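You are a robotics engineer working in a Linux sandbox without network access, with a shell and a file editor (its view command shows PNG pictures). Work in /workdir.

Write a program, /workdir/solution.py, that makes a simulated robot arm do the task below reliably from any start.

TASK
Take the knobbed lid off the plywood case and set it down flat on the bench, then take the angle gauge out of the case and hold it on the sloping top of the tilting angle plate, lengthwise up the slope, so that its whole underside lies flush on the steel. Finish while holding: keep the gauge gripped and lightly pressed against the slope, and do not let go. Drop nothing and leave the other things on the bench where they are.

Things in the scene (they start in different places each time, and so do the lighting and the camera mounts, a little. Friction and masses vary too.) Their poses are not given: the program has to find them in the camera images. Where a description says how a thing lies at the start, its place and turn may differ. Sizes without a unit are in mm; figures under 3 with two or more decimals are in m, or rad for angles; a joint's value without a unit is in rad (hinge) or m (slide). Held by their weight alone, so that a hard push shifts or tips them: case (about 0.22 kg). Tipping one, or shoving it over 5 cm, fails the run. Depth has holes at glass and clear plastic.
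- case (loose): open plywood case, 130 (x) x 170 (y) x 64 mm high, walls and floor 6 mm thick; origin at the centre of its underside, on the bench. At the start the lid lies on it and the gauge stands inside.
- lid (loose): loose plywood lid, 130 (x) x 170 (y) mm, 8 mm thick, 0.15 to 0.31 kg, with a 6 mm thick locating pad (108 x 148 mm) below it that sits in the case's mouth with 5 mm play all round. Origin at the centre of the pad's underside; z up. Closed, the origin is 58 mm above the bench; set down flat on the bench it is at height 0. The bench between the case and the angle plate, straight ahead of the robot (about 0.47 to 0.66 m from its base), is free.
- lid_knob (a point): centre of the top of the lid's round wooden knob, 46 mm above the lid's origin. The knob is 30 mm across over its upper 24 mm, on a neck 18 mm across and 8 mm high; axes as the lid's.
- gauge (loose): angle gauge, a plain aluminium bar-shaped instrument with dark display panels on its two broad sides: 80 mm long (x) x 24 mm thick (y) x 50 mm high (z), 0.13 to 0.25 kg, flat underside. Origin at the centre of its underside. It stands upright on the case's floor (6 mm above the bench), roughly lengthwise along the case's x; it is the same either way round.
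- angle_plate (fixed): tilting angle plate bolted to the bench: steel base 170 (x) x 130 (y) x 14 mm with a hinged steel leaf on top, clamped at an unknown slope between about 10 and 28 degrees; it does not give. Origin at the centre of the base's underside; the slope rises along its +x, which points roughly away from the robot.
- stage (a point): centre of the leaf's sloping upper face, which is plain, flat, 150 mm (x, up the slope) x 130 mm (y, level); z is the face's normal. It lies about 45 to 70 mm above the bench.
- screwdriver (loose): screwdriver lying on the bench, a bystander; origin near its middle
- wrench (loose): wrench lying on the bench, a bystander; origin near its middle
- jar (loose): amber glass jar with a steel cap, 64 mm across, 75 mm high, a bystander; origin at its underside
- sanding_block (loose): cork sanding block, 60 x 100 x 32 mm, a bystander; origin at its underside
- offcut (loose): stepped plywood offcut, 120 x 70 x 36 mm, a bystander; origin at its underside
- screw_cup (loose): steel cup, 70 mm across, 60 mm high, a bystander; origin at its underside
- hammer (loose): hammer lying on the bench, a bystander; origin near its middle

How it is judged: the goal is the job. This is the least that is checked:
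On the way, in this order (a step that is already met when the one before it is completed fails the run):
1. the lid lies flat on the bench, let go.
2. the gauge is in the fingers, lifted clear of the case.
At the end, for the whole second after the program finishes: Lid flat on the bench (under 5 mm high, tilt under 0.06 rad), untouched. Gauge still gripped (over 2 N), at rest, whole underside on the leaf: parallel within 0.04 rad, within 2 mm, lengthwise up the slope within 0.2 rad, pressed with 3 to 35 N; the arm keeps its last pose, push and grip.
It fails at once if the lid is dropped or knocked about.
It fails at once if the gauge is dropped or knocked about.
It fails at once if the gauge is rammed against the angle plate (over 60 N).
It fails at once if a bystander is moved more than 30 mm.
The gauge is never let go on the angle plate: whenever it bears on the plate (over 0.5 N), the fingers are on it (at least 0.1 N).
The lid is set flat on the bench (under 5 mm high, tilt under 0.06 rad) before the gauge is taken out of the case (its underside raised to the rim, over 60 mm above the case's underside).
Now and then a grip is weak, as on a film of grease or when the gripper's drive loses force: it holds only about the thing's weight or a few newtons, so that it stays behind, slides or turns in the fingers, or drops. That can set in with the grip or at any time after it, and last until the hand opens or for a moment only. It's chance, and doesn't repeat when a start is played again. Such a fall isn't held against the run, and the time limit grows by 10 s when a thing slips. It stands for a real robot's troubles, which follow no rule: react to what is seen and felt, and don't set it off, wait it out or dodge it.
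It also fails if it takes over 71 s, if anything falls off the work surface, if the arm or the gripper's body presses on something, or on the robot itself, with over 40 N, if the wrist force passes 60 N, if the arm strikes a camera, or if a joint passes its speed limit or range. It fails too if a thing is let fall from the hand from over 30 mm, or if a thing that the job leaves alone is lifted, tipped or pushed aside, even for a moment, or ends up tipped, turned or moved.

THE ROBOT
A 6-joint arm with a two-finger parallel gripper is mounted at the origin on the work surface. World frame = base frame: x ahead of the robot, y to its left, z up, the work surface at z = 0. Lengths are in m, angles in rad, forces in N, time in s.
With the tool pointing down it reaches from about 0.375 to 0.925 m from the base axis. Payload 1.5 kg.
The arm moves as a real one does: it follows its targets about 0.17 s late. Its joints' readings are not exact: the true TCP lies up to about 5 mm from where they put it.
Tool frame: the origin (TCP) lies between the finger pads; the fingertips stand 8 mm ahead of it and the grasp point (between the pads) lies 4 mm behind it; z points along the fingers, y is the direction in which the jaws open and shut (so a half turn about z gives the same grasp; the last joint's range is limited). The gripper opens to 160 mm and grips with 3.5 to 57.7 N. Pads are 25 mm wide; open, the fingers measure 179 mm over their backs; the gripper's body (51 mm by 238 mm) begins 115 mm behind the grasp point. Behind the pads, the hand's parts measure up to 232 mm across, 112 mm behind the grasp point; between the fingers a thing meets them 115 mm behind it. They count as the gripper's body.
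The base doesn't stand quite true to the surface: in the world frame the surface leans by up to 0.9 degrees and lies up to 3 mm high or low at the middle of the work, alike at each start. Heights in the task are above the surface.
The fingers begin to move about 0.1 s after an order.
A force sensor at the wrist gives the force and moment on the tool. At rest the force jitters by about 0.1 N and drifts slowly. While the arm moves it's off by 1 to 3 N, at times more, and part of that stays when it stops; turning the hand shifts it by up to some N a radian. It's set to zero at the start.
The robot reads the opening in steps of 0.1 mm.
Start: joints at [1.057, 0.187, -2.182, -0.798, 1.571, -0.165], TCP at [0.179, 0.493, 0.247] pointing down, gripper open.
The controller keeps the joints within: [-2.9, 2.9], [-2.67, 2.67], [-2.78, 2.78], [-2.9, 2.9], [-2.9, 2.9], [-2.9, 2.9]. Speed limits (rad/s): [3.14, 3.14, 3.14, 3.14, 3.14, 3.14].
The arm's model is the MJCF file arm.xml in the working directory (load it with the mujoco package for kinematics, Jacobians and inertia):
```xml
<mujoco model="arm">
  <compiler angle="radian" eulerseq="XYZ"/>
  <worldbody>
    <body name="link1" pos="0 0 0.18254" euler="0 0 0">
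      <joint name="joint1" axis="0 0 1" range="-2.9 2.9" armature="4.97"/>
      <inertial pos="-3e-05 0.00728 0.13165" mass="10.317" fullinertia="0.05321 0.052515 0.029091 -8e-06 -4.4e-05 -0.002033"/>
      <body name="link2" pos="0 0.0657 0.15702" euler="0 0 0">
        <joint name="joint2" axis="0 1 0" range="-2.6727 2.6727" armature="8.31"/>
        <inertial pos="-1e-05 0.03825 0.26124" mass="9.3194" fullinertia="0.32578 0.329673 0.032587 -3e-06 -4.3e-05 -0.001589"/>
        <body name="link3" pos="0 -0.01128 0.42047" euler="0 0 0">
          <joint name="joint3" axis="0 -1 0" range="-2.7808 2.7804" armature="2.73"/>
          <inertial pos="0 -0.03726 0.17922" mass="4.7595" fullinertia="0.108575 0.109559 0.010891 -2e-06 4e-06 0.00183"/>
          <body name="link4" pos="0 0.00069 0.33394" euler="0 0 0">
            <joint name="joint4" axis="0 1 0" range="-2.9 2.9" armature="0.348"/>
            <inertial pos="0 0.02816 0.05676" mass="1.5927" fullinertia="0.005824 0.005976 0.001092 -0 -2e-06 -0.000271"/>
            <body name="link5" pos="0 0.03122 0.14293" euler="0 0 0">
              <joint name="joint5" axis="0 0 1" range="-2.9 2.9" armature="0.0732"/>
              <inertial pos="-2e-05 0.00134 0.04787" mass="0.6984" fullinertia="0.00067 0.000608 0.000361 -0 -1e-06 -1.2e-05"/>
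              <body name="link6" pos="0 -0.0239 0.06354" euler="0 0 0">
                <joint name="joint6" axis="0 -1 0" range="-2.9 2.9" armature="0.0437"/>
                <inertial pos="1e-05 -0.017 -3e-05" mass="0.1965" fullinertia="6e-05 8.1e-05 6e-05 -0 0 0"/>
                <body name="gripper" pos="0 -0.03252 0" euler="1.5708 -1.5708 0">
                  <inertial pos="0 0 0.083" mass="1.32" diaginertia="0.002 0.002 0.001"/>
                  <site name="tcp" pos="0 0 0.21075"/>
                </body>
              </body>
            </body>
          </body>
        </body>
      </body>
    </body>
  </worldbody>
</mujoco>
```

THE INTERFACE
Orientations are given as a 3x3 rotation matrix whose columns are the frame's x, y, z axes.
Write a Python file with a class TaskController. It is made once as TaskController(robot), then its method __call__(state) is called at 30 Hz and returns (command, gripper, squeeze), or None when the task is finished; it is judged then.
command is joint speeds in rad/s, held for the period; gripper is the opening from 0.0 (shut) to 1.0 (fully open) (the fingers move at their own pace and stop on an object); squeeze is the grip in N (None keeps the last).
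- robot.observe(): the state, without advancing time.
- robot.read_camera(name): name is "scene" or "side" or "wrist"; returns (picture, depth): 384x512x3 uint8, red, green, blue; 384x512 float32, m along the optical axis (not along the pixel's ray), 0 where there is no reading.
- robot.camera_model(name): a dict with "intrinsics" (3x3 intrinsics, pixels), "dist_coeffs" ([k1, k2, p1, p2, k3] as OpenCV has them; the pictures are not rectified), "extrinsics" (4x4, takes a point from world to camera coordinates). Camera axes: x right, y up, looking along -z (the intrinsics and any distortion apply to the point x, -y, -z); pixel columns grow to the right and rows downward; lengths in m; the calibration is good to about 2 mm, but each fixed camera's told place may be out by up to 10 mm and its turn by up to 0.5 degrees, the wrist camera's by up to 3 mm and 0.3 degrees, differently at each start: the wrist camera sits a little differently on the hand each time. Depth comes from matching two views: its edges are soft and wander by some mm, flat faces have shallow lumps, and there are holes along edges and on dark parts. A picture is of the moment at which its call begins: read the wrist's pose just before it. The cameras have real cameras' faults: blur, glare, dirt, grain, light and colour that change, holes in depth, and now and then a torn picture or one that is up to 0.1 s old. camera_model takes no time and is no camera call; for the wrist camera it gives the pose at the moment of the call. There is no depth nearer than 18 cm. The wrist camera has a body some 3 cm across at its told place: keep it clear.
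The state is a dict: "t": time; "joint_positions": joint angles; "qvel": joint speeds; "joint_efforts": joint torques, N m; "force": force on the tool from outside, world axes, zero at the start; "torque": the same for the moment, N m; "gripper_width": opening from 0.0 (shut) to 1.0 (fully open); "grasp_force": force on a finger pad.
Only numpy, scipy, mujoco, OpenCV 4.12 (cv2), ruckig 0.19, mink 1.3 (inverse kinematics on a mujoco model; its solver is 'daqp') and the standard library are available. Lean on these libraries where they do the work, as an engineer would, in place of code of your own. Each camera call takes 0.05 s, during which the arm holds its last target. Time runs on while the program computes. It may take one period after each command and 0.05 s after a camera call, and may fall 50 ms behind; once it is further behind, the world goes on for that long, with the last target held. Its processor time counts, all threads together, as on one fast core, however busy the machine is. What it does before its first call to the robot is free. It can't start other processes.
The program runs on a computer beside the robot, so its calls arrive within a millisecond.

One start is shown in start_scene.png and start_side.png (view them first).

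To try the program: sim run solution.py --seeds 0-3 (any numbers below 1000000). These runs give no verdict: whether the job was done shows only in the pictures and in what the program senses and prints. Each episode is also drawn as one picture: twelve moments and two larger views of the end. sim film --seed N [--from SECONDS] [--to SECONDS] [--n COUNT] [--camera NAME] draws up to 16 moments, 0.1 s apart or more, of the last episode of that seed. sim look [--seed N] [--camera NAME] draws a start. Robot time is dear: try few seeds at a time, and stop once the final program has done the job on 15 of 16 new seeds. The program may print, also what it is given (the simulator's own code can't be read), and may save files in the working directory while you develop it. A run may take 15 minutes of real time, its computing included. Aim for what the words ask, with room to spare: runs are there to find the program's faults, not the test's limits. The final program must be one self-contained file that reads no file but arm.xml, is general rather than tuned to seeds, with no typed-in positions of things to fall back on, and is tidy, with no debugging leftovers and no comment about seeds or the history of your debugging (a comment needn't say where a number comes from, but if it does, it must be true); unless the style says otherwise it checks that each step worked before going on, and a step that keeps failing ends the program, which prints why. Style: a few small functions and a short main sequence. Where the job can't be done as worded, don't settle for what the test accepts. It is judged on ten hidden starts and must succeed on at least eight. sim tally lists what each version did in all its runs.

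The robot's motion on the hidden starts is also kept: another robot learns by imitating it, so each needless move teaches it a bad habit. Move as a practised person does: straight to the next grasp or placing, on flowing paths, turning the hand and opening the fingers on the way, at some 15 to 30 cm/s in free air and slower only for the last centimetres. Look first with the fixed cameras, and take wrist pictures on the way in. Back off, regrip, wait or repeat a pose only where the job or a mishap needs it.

View /workdir/start_scene.png

View /workdir/start_side.png

```bash
cd /workdir; ls -la; cat arm.xml; sim --help; sim run --help; sim look --help; sim film --help; nproc; python -c "import matplotlib; print(1)"
```

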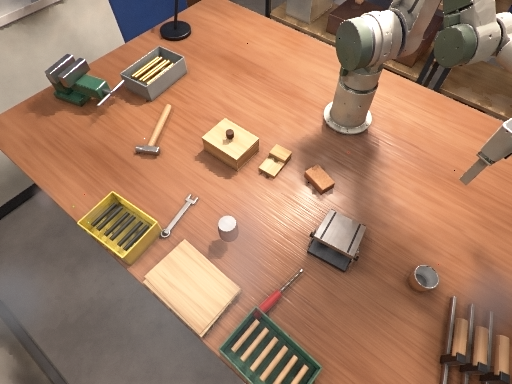

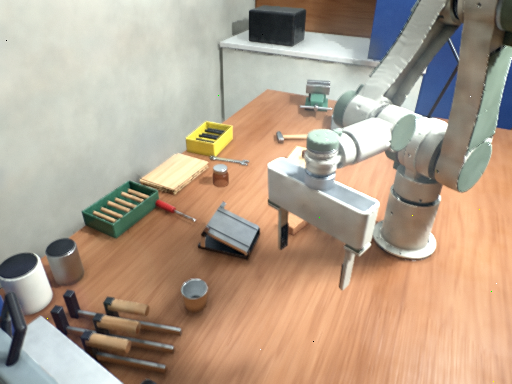

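```text
total 596
drwxr-xr-x  3 agent agent   4096 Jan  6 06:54 .
drwxr-xr-x 23 root  root    4096 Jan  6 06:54 ..
-rw-r--r--  1 agent agent   2090 Jan  1  1970 arm.xml
drwxr-xr-x  2 agent agent   4096 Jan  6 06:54 pics
-rw-r--r--  1 agent agent 310372 Jan  1  1970 start_scene.png
-rw-r--r--  1 agent agent 282561 Jan  1  1970 start_side.png
<mujoco model="arm">
  <compiler angle="radian" eulerseq="XYZ"/>
  <worldbody>
    <body name="link1" pos="0 0 0.18254" euler="0 0 0">
      <joint name="joint1" axis="0 0 1" range="-2.9 2.9" armature="4.97"/>
      <inertial pos="-3e-05 0.00728 0.13165" mass="10.317" fullinertia="0.05321 0.052515 0.029091 -8e-06 -4.4e-05 -0.002033"/>
      <body name="link2" pos="0 0.0657 0.15702" euler="0 0 0">
        <joint name="joint2" axis="0 1 0" range="-2.6727 2.6727" armature="8.31"/>
        <inertial pos="-1e-05 0.03825 0.26124" mass="9.3194" fullinertia="0.32578 0.329673 0.032587 -3e-06 -4.3e-05 -0.001589"/>
        <body name="link3" pos="0 -0.01128 0.42047" euler="0 0 0">
          <joint name="joint3" axis="0 -1 0" range="-2.7808 2.7804" armature="2.73"/>
          <inertial pos="0 -0.03726 0.17922" mass="4.7595" fullinertia="0.108575 0.109559 0.010891 -2e-06 4e-06 0.00183"/>
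          <body name="link4" pos="0 0.00069 0.33394" euler="0 0 0">
            <joint name="joint4" axis="0 1 0" range="-2.9 2.9" armature="0.348"/>
            <inertial pos="0 0.02816 0.05676" mass="1.5927" fullinertia="0.005824 0.005976 0.001092 -0 -2e-06 -0.000271"/>
            <body name="link5" pos="0 0.03122 0.14293" euler="0 0 0">
              <joint name="joint5" axis="0 0 1" range="-2.9 2.9" armature="0.0732"/>
              <inertial pos="-2e-05 0.00134 0.04787" mass="0.6984" fullinertia="0.00067 0.000608 0.000361 -0 -1e-06 -1.2e-05"/>
              <body name="link6" pos="0 -0.0239 0.06354" euler="0 0 0">
                <joint name="joint6" axis="0 -1 0" range="-2.9 2.9" armature="0.0437"/>
                <inertial pos="1e-05 -0.017 -3e-05" mass="0.1965" fullinertia="6e-05 8.1e-05 6e-05 -0 0 0"/>
                <body name="gripper" pos="0 -0.03252 0" euler="1.5708 -1.5708 0">
                  <inertial pos="0 0 0.083" mass="1.32" diaginertia="0.002 0.002 0.001"/>
                  <site name="tcp" pos="0 0 0.21075"/>
                </body>
              </body>
            </body>
          </body>
        </body>
      </body>
    </body>
  </worldbody>
</mujoco>usage: sim [-h] {run,look,film,tally} ...

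positional arguments:
  {run,look,film,tally}

options:
  -h, --help            show this help message and exit
usage: sim run [-h] [--seeds SEEDS] [--film] program

positional arguments:
  program

options:
  -h, --help     show this help message and exit
  --seeds SEEDS
  --film
usage: sim look [-h] [--seed SEED] [--camera CAMERA]

options:
  -h, --help       show this help message and exit
  --seed SEED
  --camera CAMERA
usage: sim film [-h] [--seed SEED] [--from START] [--to STOP] [--n N]
                [--camera CAMERA]

options:
  -h, --help       show this help message and exit
  --seed SEED
  --from START
  --to STOP
  --n N
  --camera CAMERA
4
Traceback (most recent call last):
  File "<string>", line 1, in <module>
    import matplotlib; print(1)
    ^^^^^^^^^^^^^^^^^
ModuleNotFoundError: No module named 'matplotlib'
```

```bash
cd /workdir; mkdir -p dev; cat > dev/cap.py <<'E'
import numpy as np, pickle, time, os
class TaskController:
    def __init__(s, robot):
        s.r=robot
    def __call__(s, st):
        d={'st':st}
        for c in ['scene','side','wrist']:
            d[c]=[s.r.read_camera(c) for _ in range(2)]
            d[c+'_m']=s.r.camera_model(c)
        n=len([f for f in os.listdir('/workdir/dev') if f.startswith('cap_')])
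        pickle.dump(d,open(f'/workdir/dev/cap_{n}.pkl','wb'))
        np.set_printoptions(precision=4,suppress=True)
        if n==0:
          print(st)
          for c in ['scene','side','wrist']: print(c,d[c+'_m'], np.linalg.inv(d[c+'_m']['extrinsics']))
        return None
E
time sim run dev/cap.py --seeds 0-5; ls dev pics
```

```text
seed 0: ran (1.77 s, 0.17 s of it while the program computed)
  peaks (forces smoothed over 0.04 s; joint_speed as a share of its limit): {'wrist_N': 0.12, 'joint_speed': 0.0}
  printed:
    {'t': 0.0, 'joint_positions': array([ 1.0567,  0.1871, -2.1896, -0.7919,  1.5708, -0.1653]), 'qvel': array([ 0.0002,  0.0003, -0.0016,  0.0002, -0.0008,  0.0003]), 'joint_efforts': array([  0.2947, -34.6418,  19.5205,  -5.0108,   0.0101,   0.0111]), 'force': array([0., 0., 0.]), 'torque': array([-0.0001, -0.0012,  0.0007]), 'grasp_force': 0.0, 'gripper_width': 0.999887471867967}
    scene {'intrinsics': array([[309.784,   0.   , 262.172],
           [  0.   , 309.36 , 195.292],
           [  0.   ,   0.   ,   1.   ]]), 'dist_coeffs': array([0., 0., 0., 0., 0.]), 'extrinsics': array([[-0.5986,  0.8011,  0.001 ,  0.3304],
           [-0.6904, -0.5165,  0.5065,  0.3296],
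           [ 0.4062,  0.3025,  0.8622, -1.3248],
           [ 0.    ,  0.    ,  0.    ,  1.    ]])} [[-0.5986 -0.6904  0.4062  0.9636]
     [ 0.8011 -0.5165  0.3025  0.3063]
     [ 0.001   0.5065  0.8622  0.9751]
     [ 0.      0.      0.      1.    ]]
    side {'intrinsics': array([[391.672,   0.   , 253.028],
           [  0.   , 391.672, 173.652],
           [  0.   ,   0.   ,   1.   ]]), 'dist_coeffs': array([0., 0., 0., 0., 0.]), 'extrinsics': array([[-0.8981, -0.4396,  0.0112,  0.4937],
           [ 0.2338, -0.4557,  0.8589, -0.2069],
           [-0.3725,  0.774 ,  0.5121, -1.2749],
           [ 0.    ,  0.    ,  0.    ,  1.    ]])} [[-0.8981  0.2338 -0.3725  0.0169]
     [-0.4396 -0.4557  0.774   1.1095]
     [ 0.0112  0.8589  0.5121  0.825 ]
     [ 0.      0.      0.      1.    ]]
    wrist {'intrinsics': array([[391.672,   0.   , 253.028],
           [  0.   , 391.672, 173.652],
           [  0.   ,   0.   ,   1.   ]]), 'dist_coeffs': array([0., 0., 0., 0., 0.]), 'extrinsics': array([[ 0.9398, -0.3418, -0.0022,  0.002 ],
           [ 0.3281,  0.9038, -0.2748, -0.4641],
           [ 0.096 ,  0.2576,  0.9615, -0.5801],
           [ 0.    ,  0.    ,  0.    ,  1.    ]])} [[ 0.9398  0.3281  0.096   0.2061]
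     [-0.3418  0.9038  0.2576  0.5695]
     [-0.0022 -0.2748  0.9615  0.4302]
     [ 0.      0.      0.      1.    ]]
seed 1: ran (1.68 s, 0.08 s of it while the program computed)
  peaks (forces smoothed over 0.04 s; joint_speed as a share of its limit): {'wrist_N': 0.12, 'joint_speed': 0.0}
seed 2: ran (1.7 s, 0.1 s of it while the program computed)
  peaks (forces smoothed over 0.04 s; joint_speed as a share of its limit): {'wrist_N': 0.12, 'joint_speed': 0.0}
seed 3: ran (1.86 s, 0.26 s of it while the program computed)
  peaks (forces smoothed over 0.04 s; joint_speed as a share of its limit): {'wrist_N': 0.12, 'joint_speed': 0.0}
seed 4: ran (1.6 s)
  peaks (forces smoothed over 0.04 s; joint_speed as a share of its limit): {'wrist_N': 0.12, 'joint_speed': 0.0}
seed 5: ran (1.6 s)
  peaks (forces smoothed over 0.04 s; joint_speed as a share of its limit): {'wrist_N': 0.12, 'joint_speed': 0.0}
6 run
dev:
cap.py
cap_0.pkl
cap_1.pkl
cap_2.pkl
cap_3.pkl
cap_4.pkl
cap_5.pkl

pics:

real	0m59.534s
user	0m0.039s
sys	0m0.009s
```

```bash
cd /workdir; cat > dev/v.py <<'E'
import numpy as np, pickle, cv2
def cloud(dep,m):
    K=m['intrinsics'];T=np.linalg.inv(m['extrinsics'])
    v,u=np.mgrid[:384,:512]
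    P=np.stack([(u-K[0,2])/K[0,0]*dep,-(v-K[1,2])/K[1,1]*dep,-dep],-1)
    return P@T[:3,:3].T+T[:3,3]
rows=[];r2=[]
for i in range(6):
    d=pickle.load(open(f'dev/cap_{i}.pkl','rb'))
    im,dep=d['scene'][0];P=cloud(dep,d['scene_m'])
    h=cv2.applyColorMap(np.clip((P[...,2]+.02)/.14*255,0,255).astype(np.uint8),cv2.COLORMAP_TURBO);h[dep==0]=0
    im2,dep=d['side'][0];P=cloud(dep,d['side_m'])
    h2=cv2.applyColorMap(np.clip((P[...,2]+.02)/.14*255,0,255).astype(np.uint8),cv2.COLORMAP_TURBO);h2[dep==0]=0
    rows.append(np.hstack([im[...,::-1],h,im2[...,::-1],h2]))
    print(d['scene_m']['dist_coeffs'],d['wrist_m']['dist_coeffs'],np.linalg.inv(d['scene_m']['extrinsics'])[:3,3])
cv2.imwrite('dev/a.png',np.vstack(rows[:3]));cv2.imwrite('dev/b.png',np.vstack(rows[3:]))
cv2.imwrite('dev/c.png',d['wrist'][0][0][...,::-1])
import mujoco
m=mujoco.MjModel.from_xml_path('arm.xml');D=mujoco.MjData(m);D.qpos[:]=d['st']['joint_positions'];mujoco.mj_kinematics(m,D)
T=np.eye(4);T[:3,:3]=D.site_xmat[0].reshape(3,3);T[:3,3]=D.site_xpos[0]
np.set_printoptions(precision=4,suppress=True)
print(T);print(np.linalg.inv(T)@np.linalg.inv(d['wrist_m']['extrinsics']))
E
python dev/v.py
```

View /workdir/dev/a.png

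View /workdir/dev/b.png

View /workdir/dev/c.png

```text
[0. 0. 0. 0. 0.] [0. 0. 0. 0. 0.] [0.96357645 0.30633053 0.97505794]
[0. 0. 0. 0. 0.] [0. 0. 0. 0. 0.] [0.96850412 0.28589723 0.93298852]
[0. 0. 0. 0. 0.] [0. 0. 0. 0. 0.] [0.98177672 0.31562951 0.95699324]
[0. 0. 0. 0. 0.] [0. 0. 0. 0. 0.] [0.98228676 0.30109928 0.95862747]
[0. 0. 0. 0. 0.] [0. 0. 0. 0. 0.] [0.97940195 0.32498312 0.96155824]
[0. 0. 0. 0. 0.] [0. 0. 0. 0. 0.] [0.97196762 0.29658406 0.95939046]
[[ 0.3418  0.9398 -0.0068  0.1767]
 [ 0.9397 -0.3418 -0.0121  0.4884]
 [-0.0137 -0.0023 -0.9999  0.2418]
 [ 0.      0.      0.      1.    ]]
[[-0.      0.9652  0.2616  0.0837]
 [ 1.      0.     -0.     -0.0005]
 [-0.      0.2616 -0.9652 -0.1896]
 [ 0.      0.      0.      1.    ]]
```

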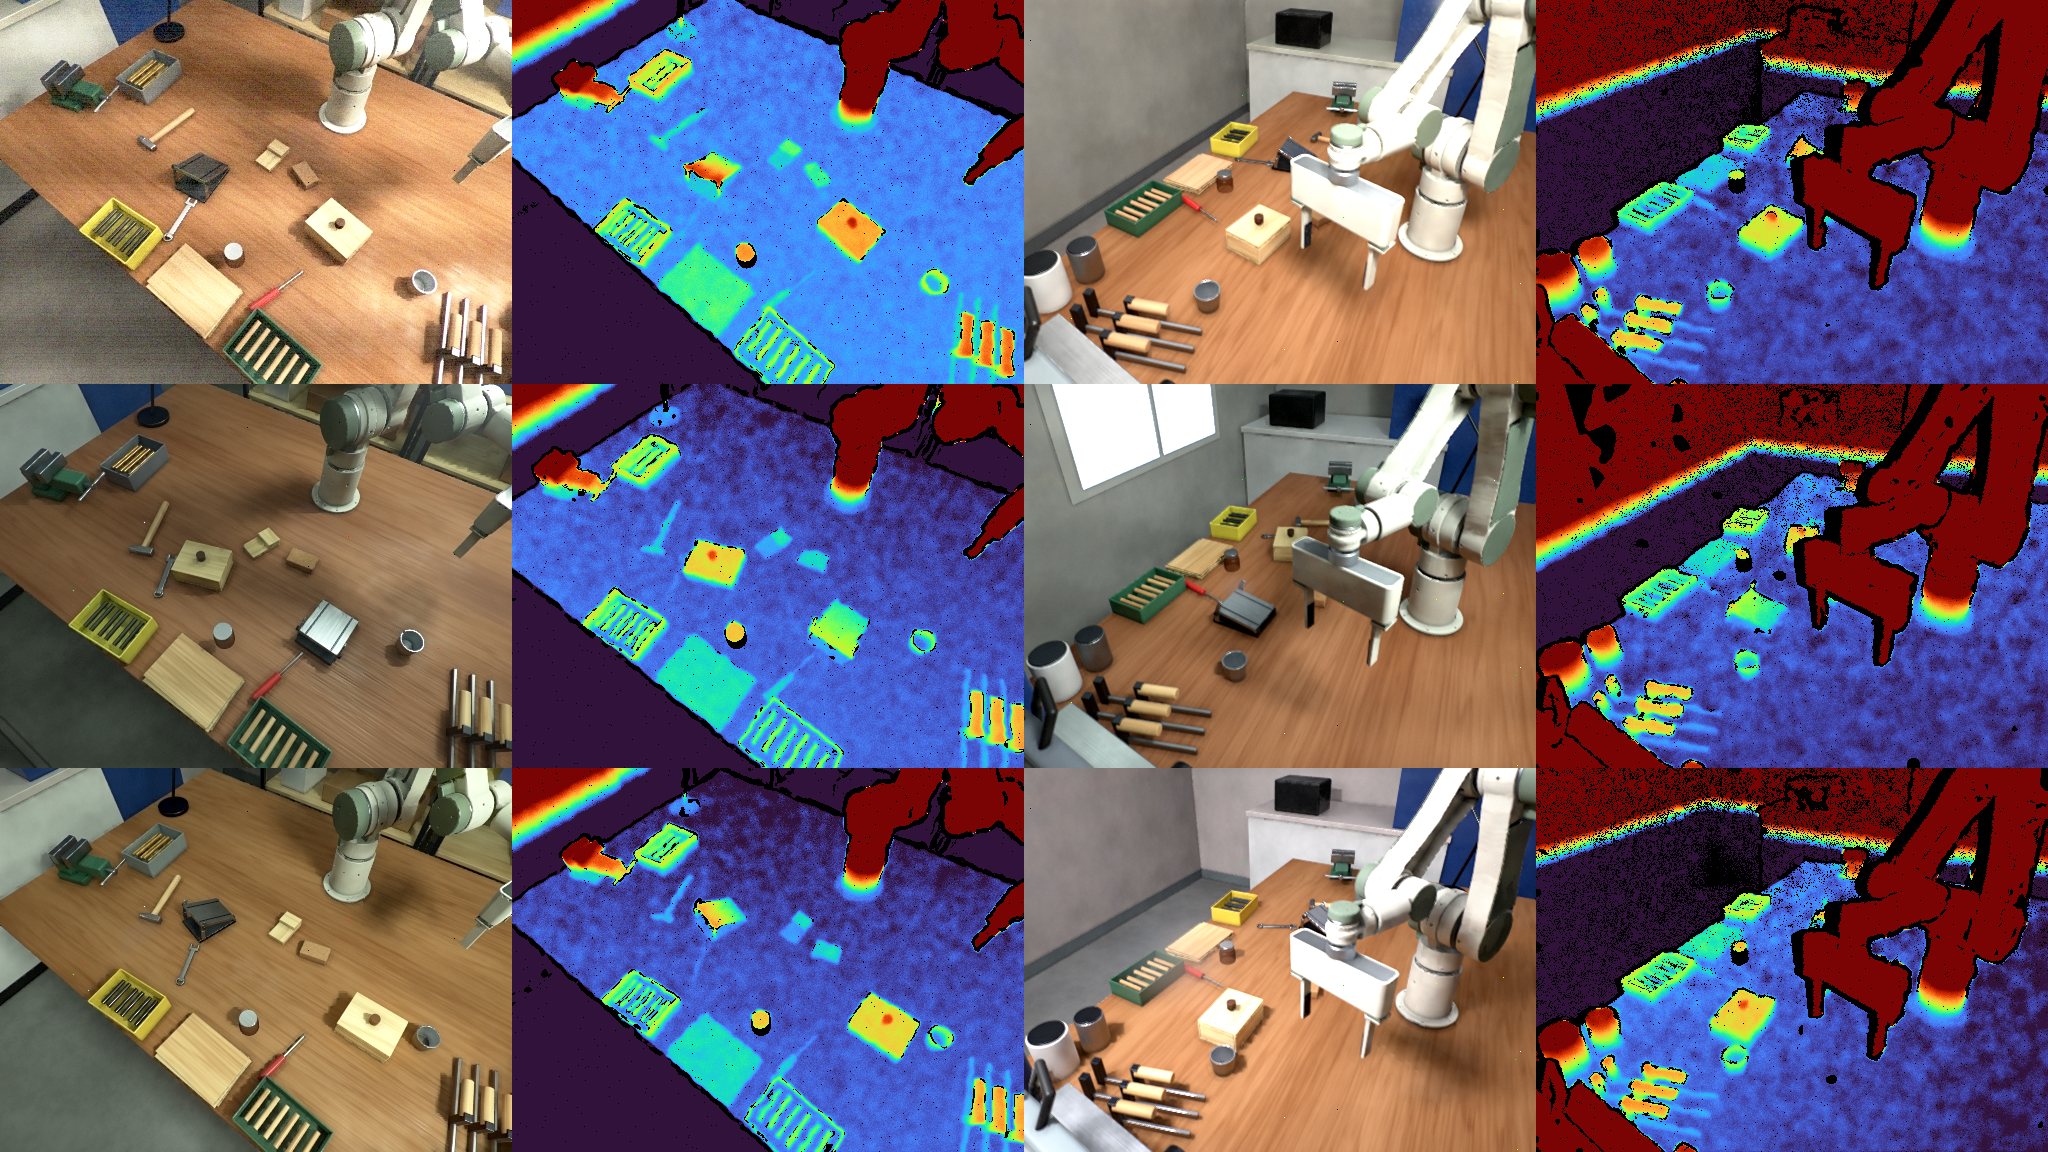

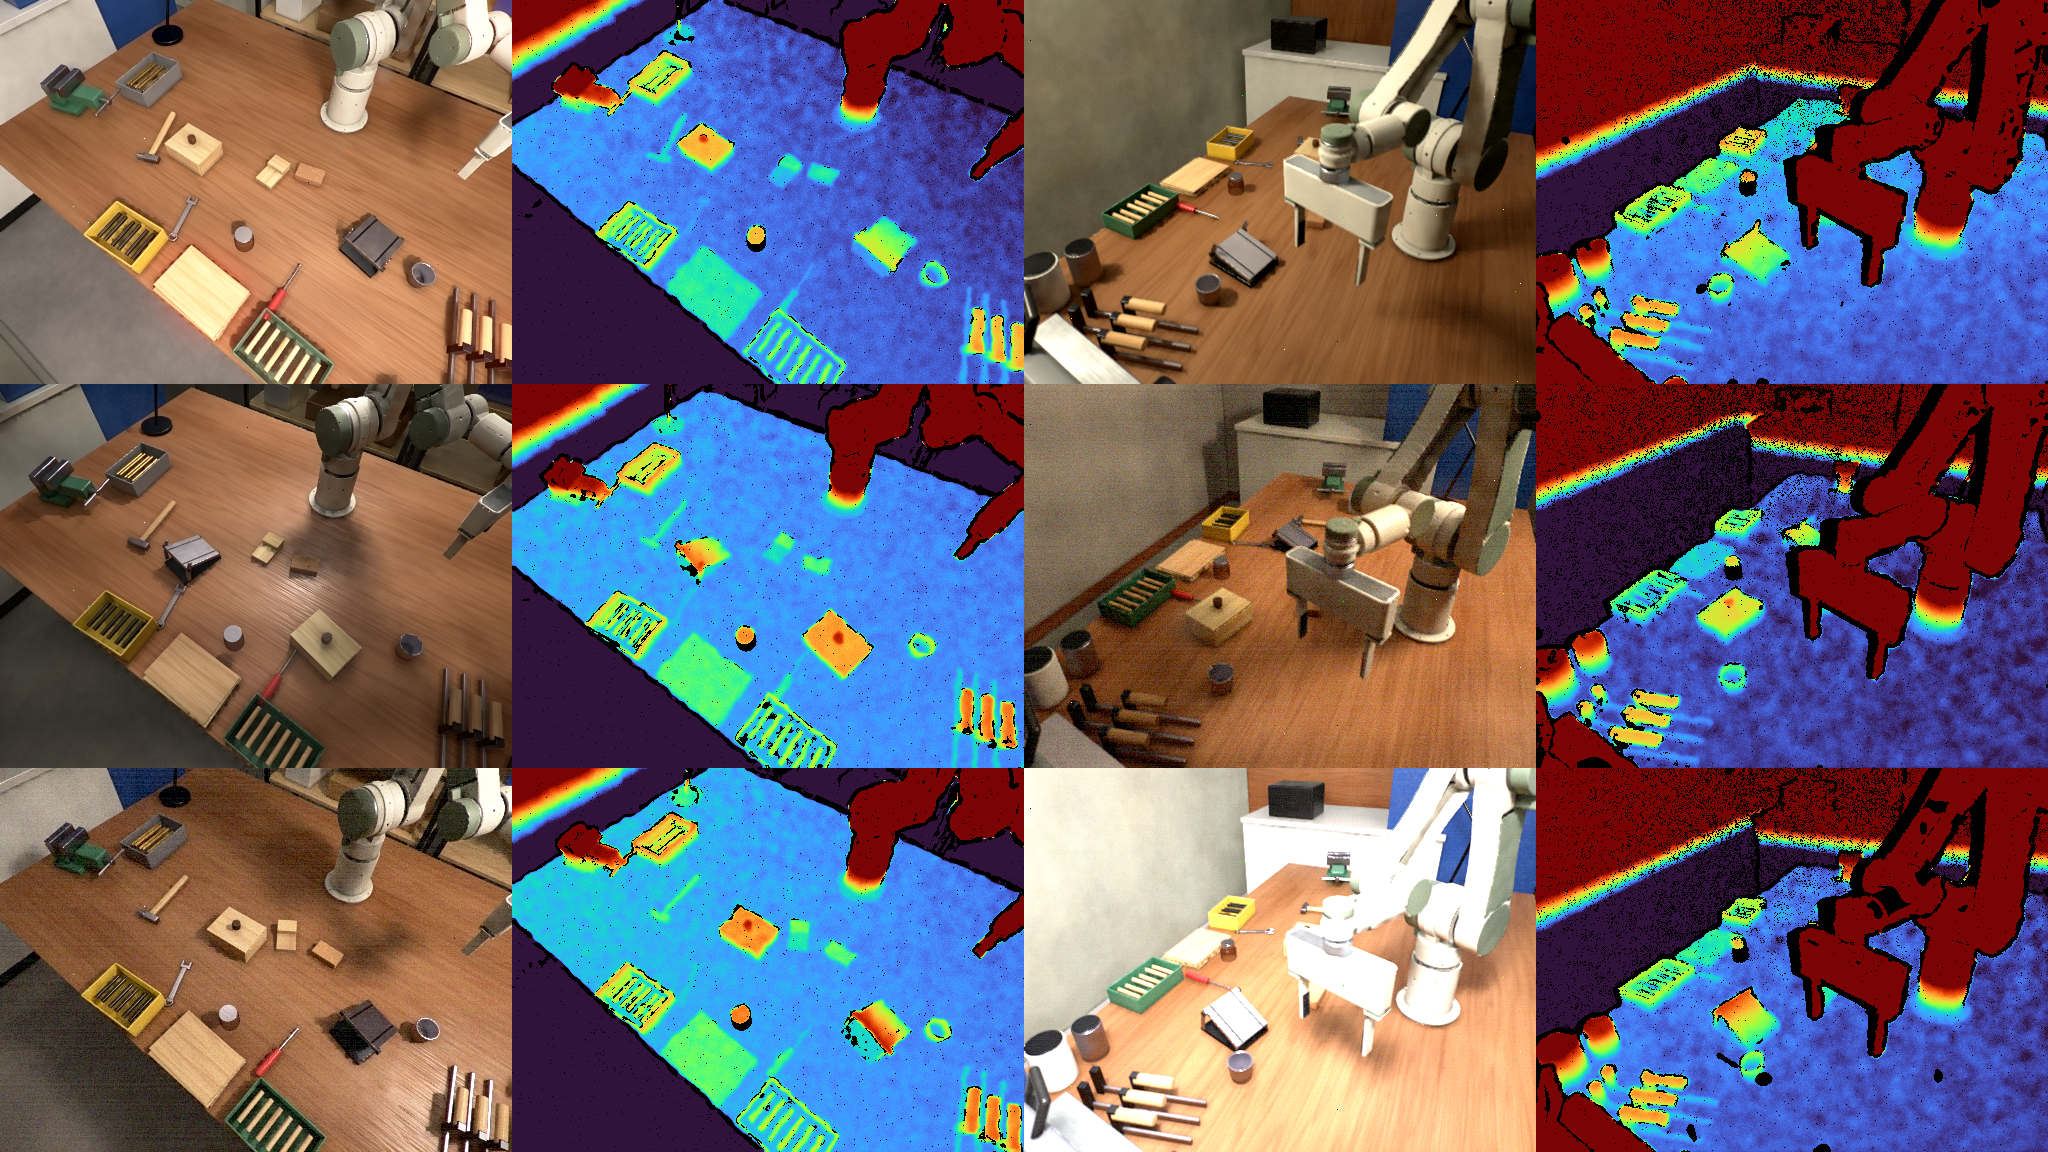

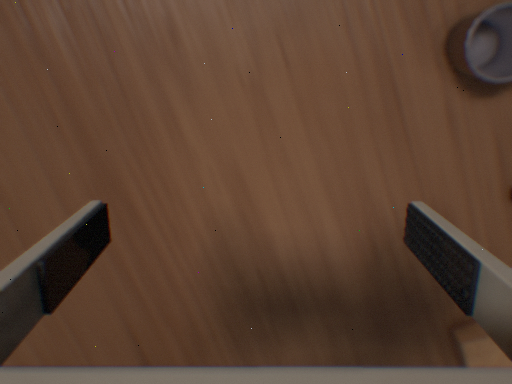

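```bash
cd /workdir; cat > dev/v2.py <<'E'
import numpy as np, pickle, cv2
from scipy import ndimage as ni
def cloud(dep,m):
    K=m['intrinsics'];T=np.linalg.inv(m['extrinsics'])
    v,u=np.mgrid[:384,:512]
    P=np.stack([(u-K[0,2])/K[0,0]*dep,-(v-K[1,2])/K[1,1]*dep,-dep],-1)
    return P@T[:3,:3].T+T[:3,3]
rows=[];r2=[]
for i in range(6):
    d=pickle.load(open(f'dev/cap_{i}.pkl','rb'))
    im,dep=d['scene'][0];P=cloud(dep,d['scene_m'])[dep>0];C=im[dep>0]
    k=(P[:,0]>.2)&(P[:,0]<.95)&(abs(P[:,1])<.55);P=P[k];C=C[k]
    s=abs(P[:,2])<.03
    A=np.c_[P[:,:2],np.ones(len(P))]
    for t in (.01,.006,.004,.004):
        c=np.linalg.lstsq(A[s],P[s,2],rcond=None)[0];r=P[:,2]-A@c;s=abs(r)<t
    print(c,r[s].std(), np.nanstd((d['scene'][1][1]-dep)[(dep>0)&(d['scene'][1][1]>0)][50000:120000]))
    o=np.argsort(r);H=np.zeros((750,1100,3),np.uint8);I=H.copy()
    col=cv2.applyColorMap(np.clip((r+.01)/.13*255,0,255).astype(np.uint8),cv2.COLORMAP_TURBO)[:,0]
    for j in o:
        p=(int((.55-P[j,1])*1000),int((.95-P[j,0])*1000));cv2.circle(H,p,2,col[j].tolist(),-1)
    for x in np.arange(.3,.95,.1): cv2.line(H,(0,int((.95-x)*1000)),(1100,int((.95-x)*1000)),(255,255,255));cv2.putText(H,'%.1f'%x,(0,int((.95-x)*1000)),0,.7,(255,255,255))
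    for y in np.arange(-.5,.55,.1): cv2.line(H,(int((.55-y)*1000),0),(int((.55-y)*1000),750),(255,255,255))
    rows.append(H)
cv2.imwrite('dev/a.png',cv2.resize(np.vstack([np.hstack(rows[i:i+2]) for i in (0,2,4)]),None,fx=.8,fy=.8))
E
python dev/v2.py
```

View /workdir/dev/a.png

```text
[0.0047043  0.00161276 0.00236904] 0.0019627299906728197 0.004899436
[ 1.19195981e-02  9.34327314e-05 -1.20441646e-02] 0.0019344917101878877 0.004526106
[ 0.01212426  0.00372499 -0.01439328] 0.0019635299905406195 0.0048657944
[ 0.01211054 -0.00745323 -0.00884771] 0.001944370698205982 0.0047191675
[ 0.00581987 -0.00365433  0.00425601] 0.0019761884518492553 0.0052903765
[ 0.00650804 -0.00785141  0.00609361] 0.0019278935783015863 0.005100694
```

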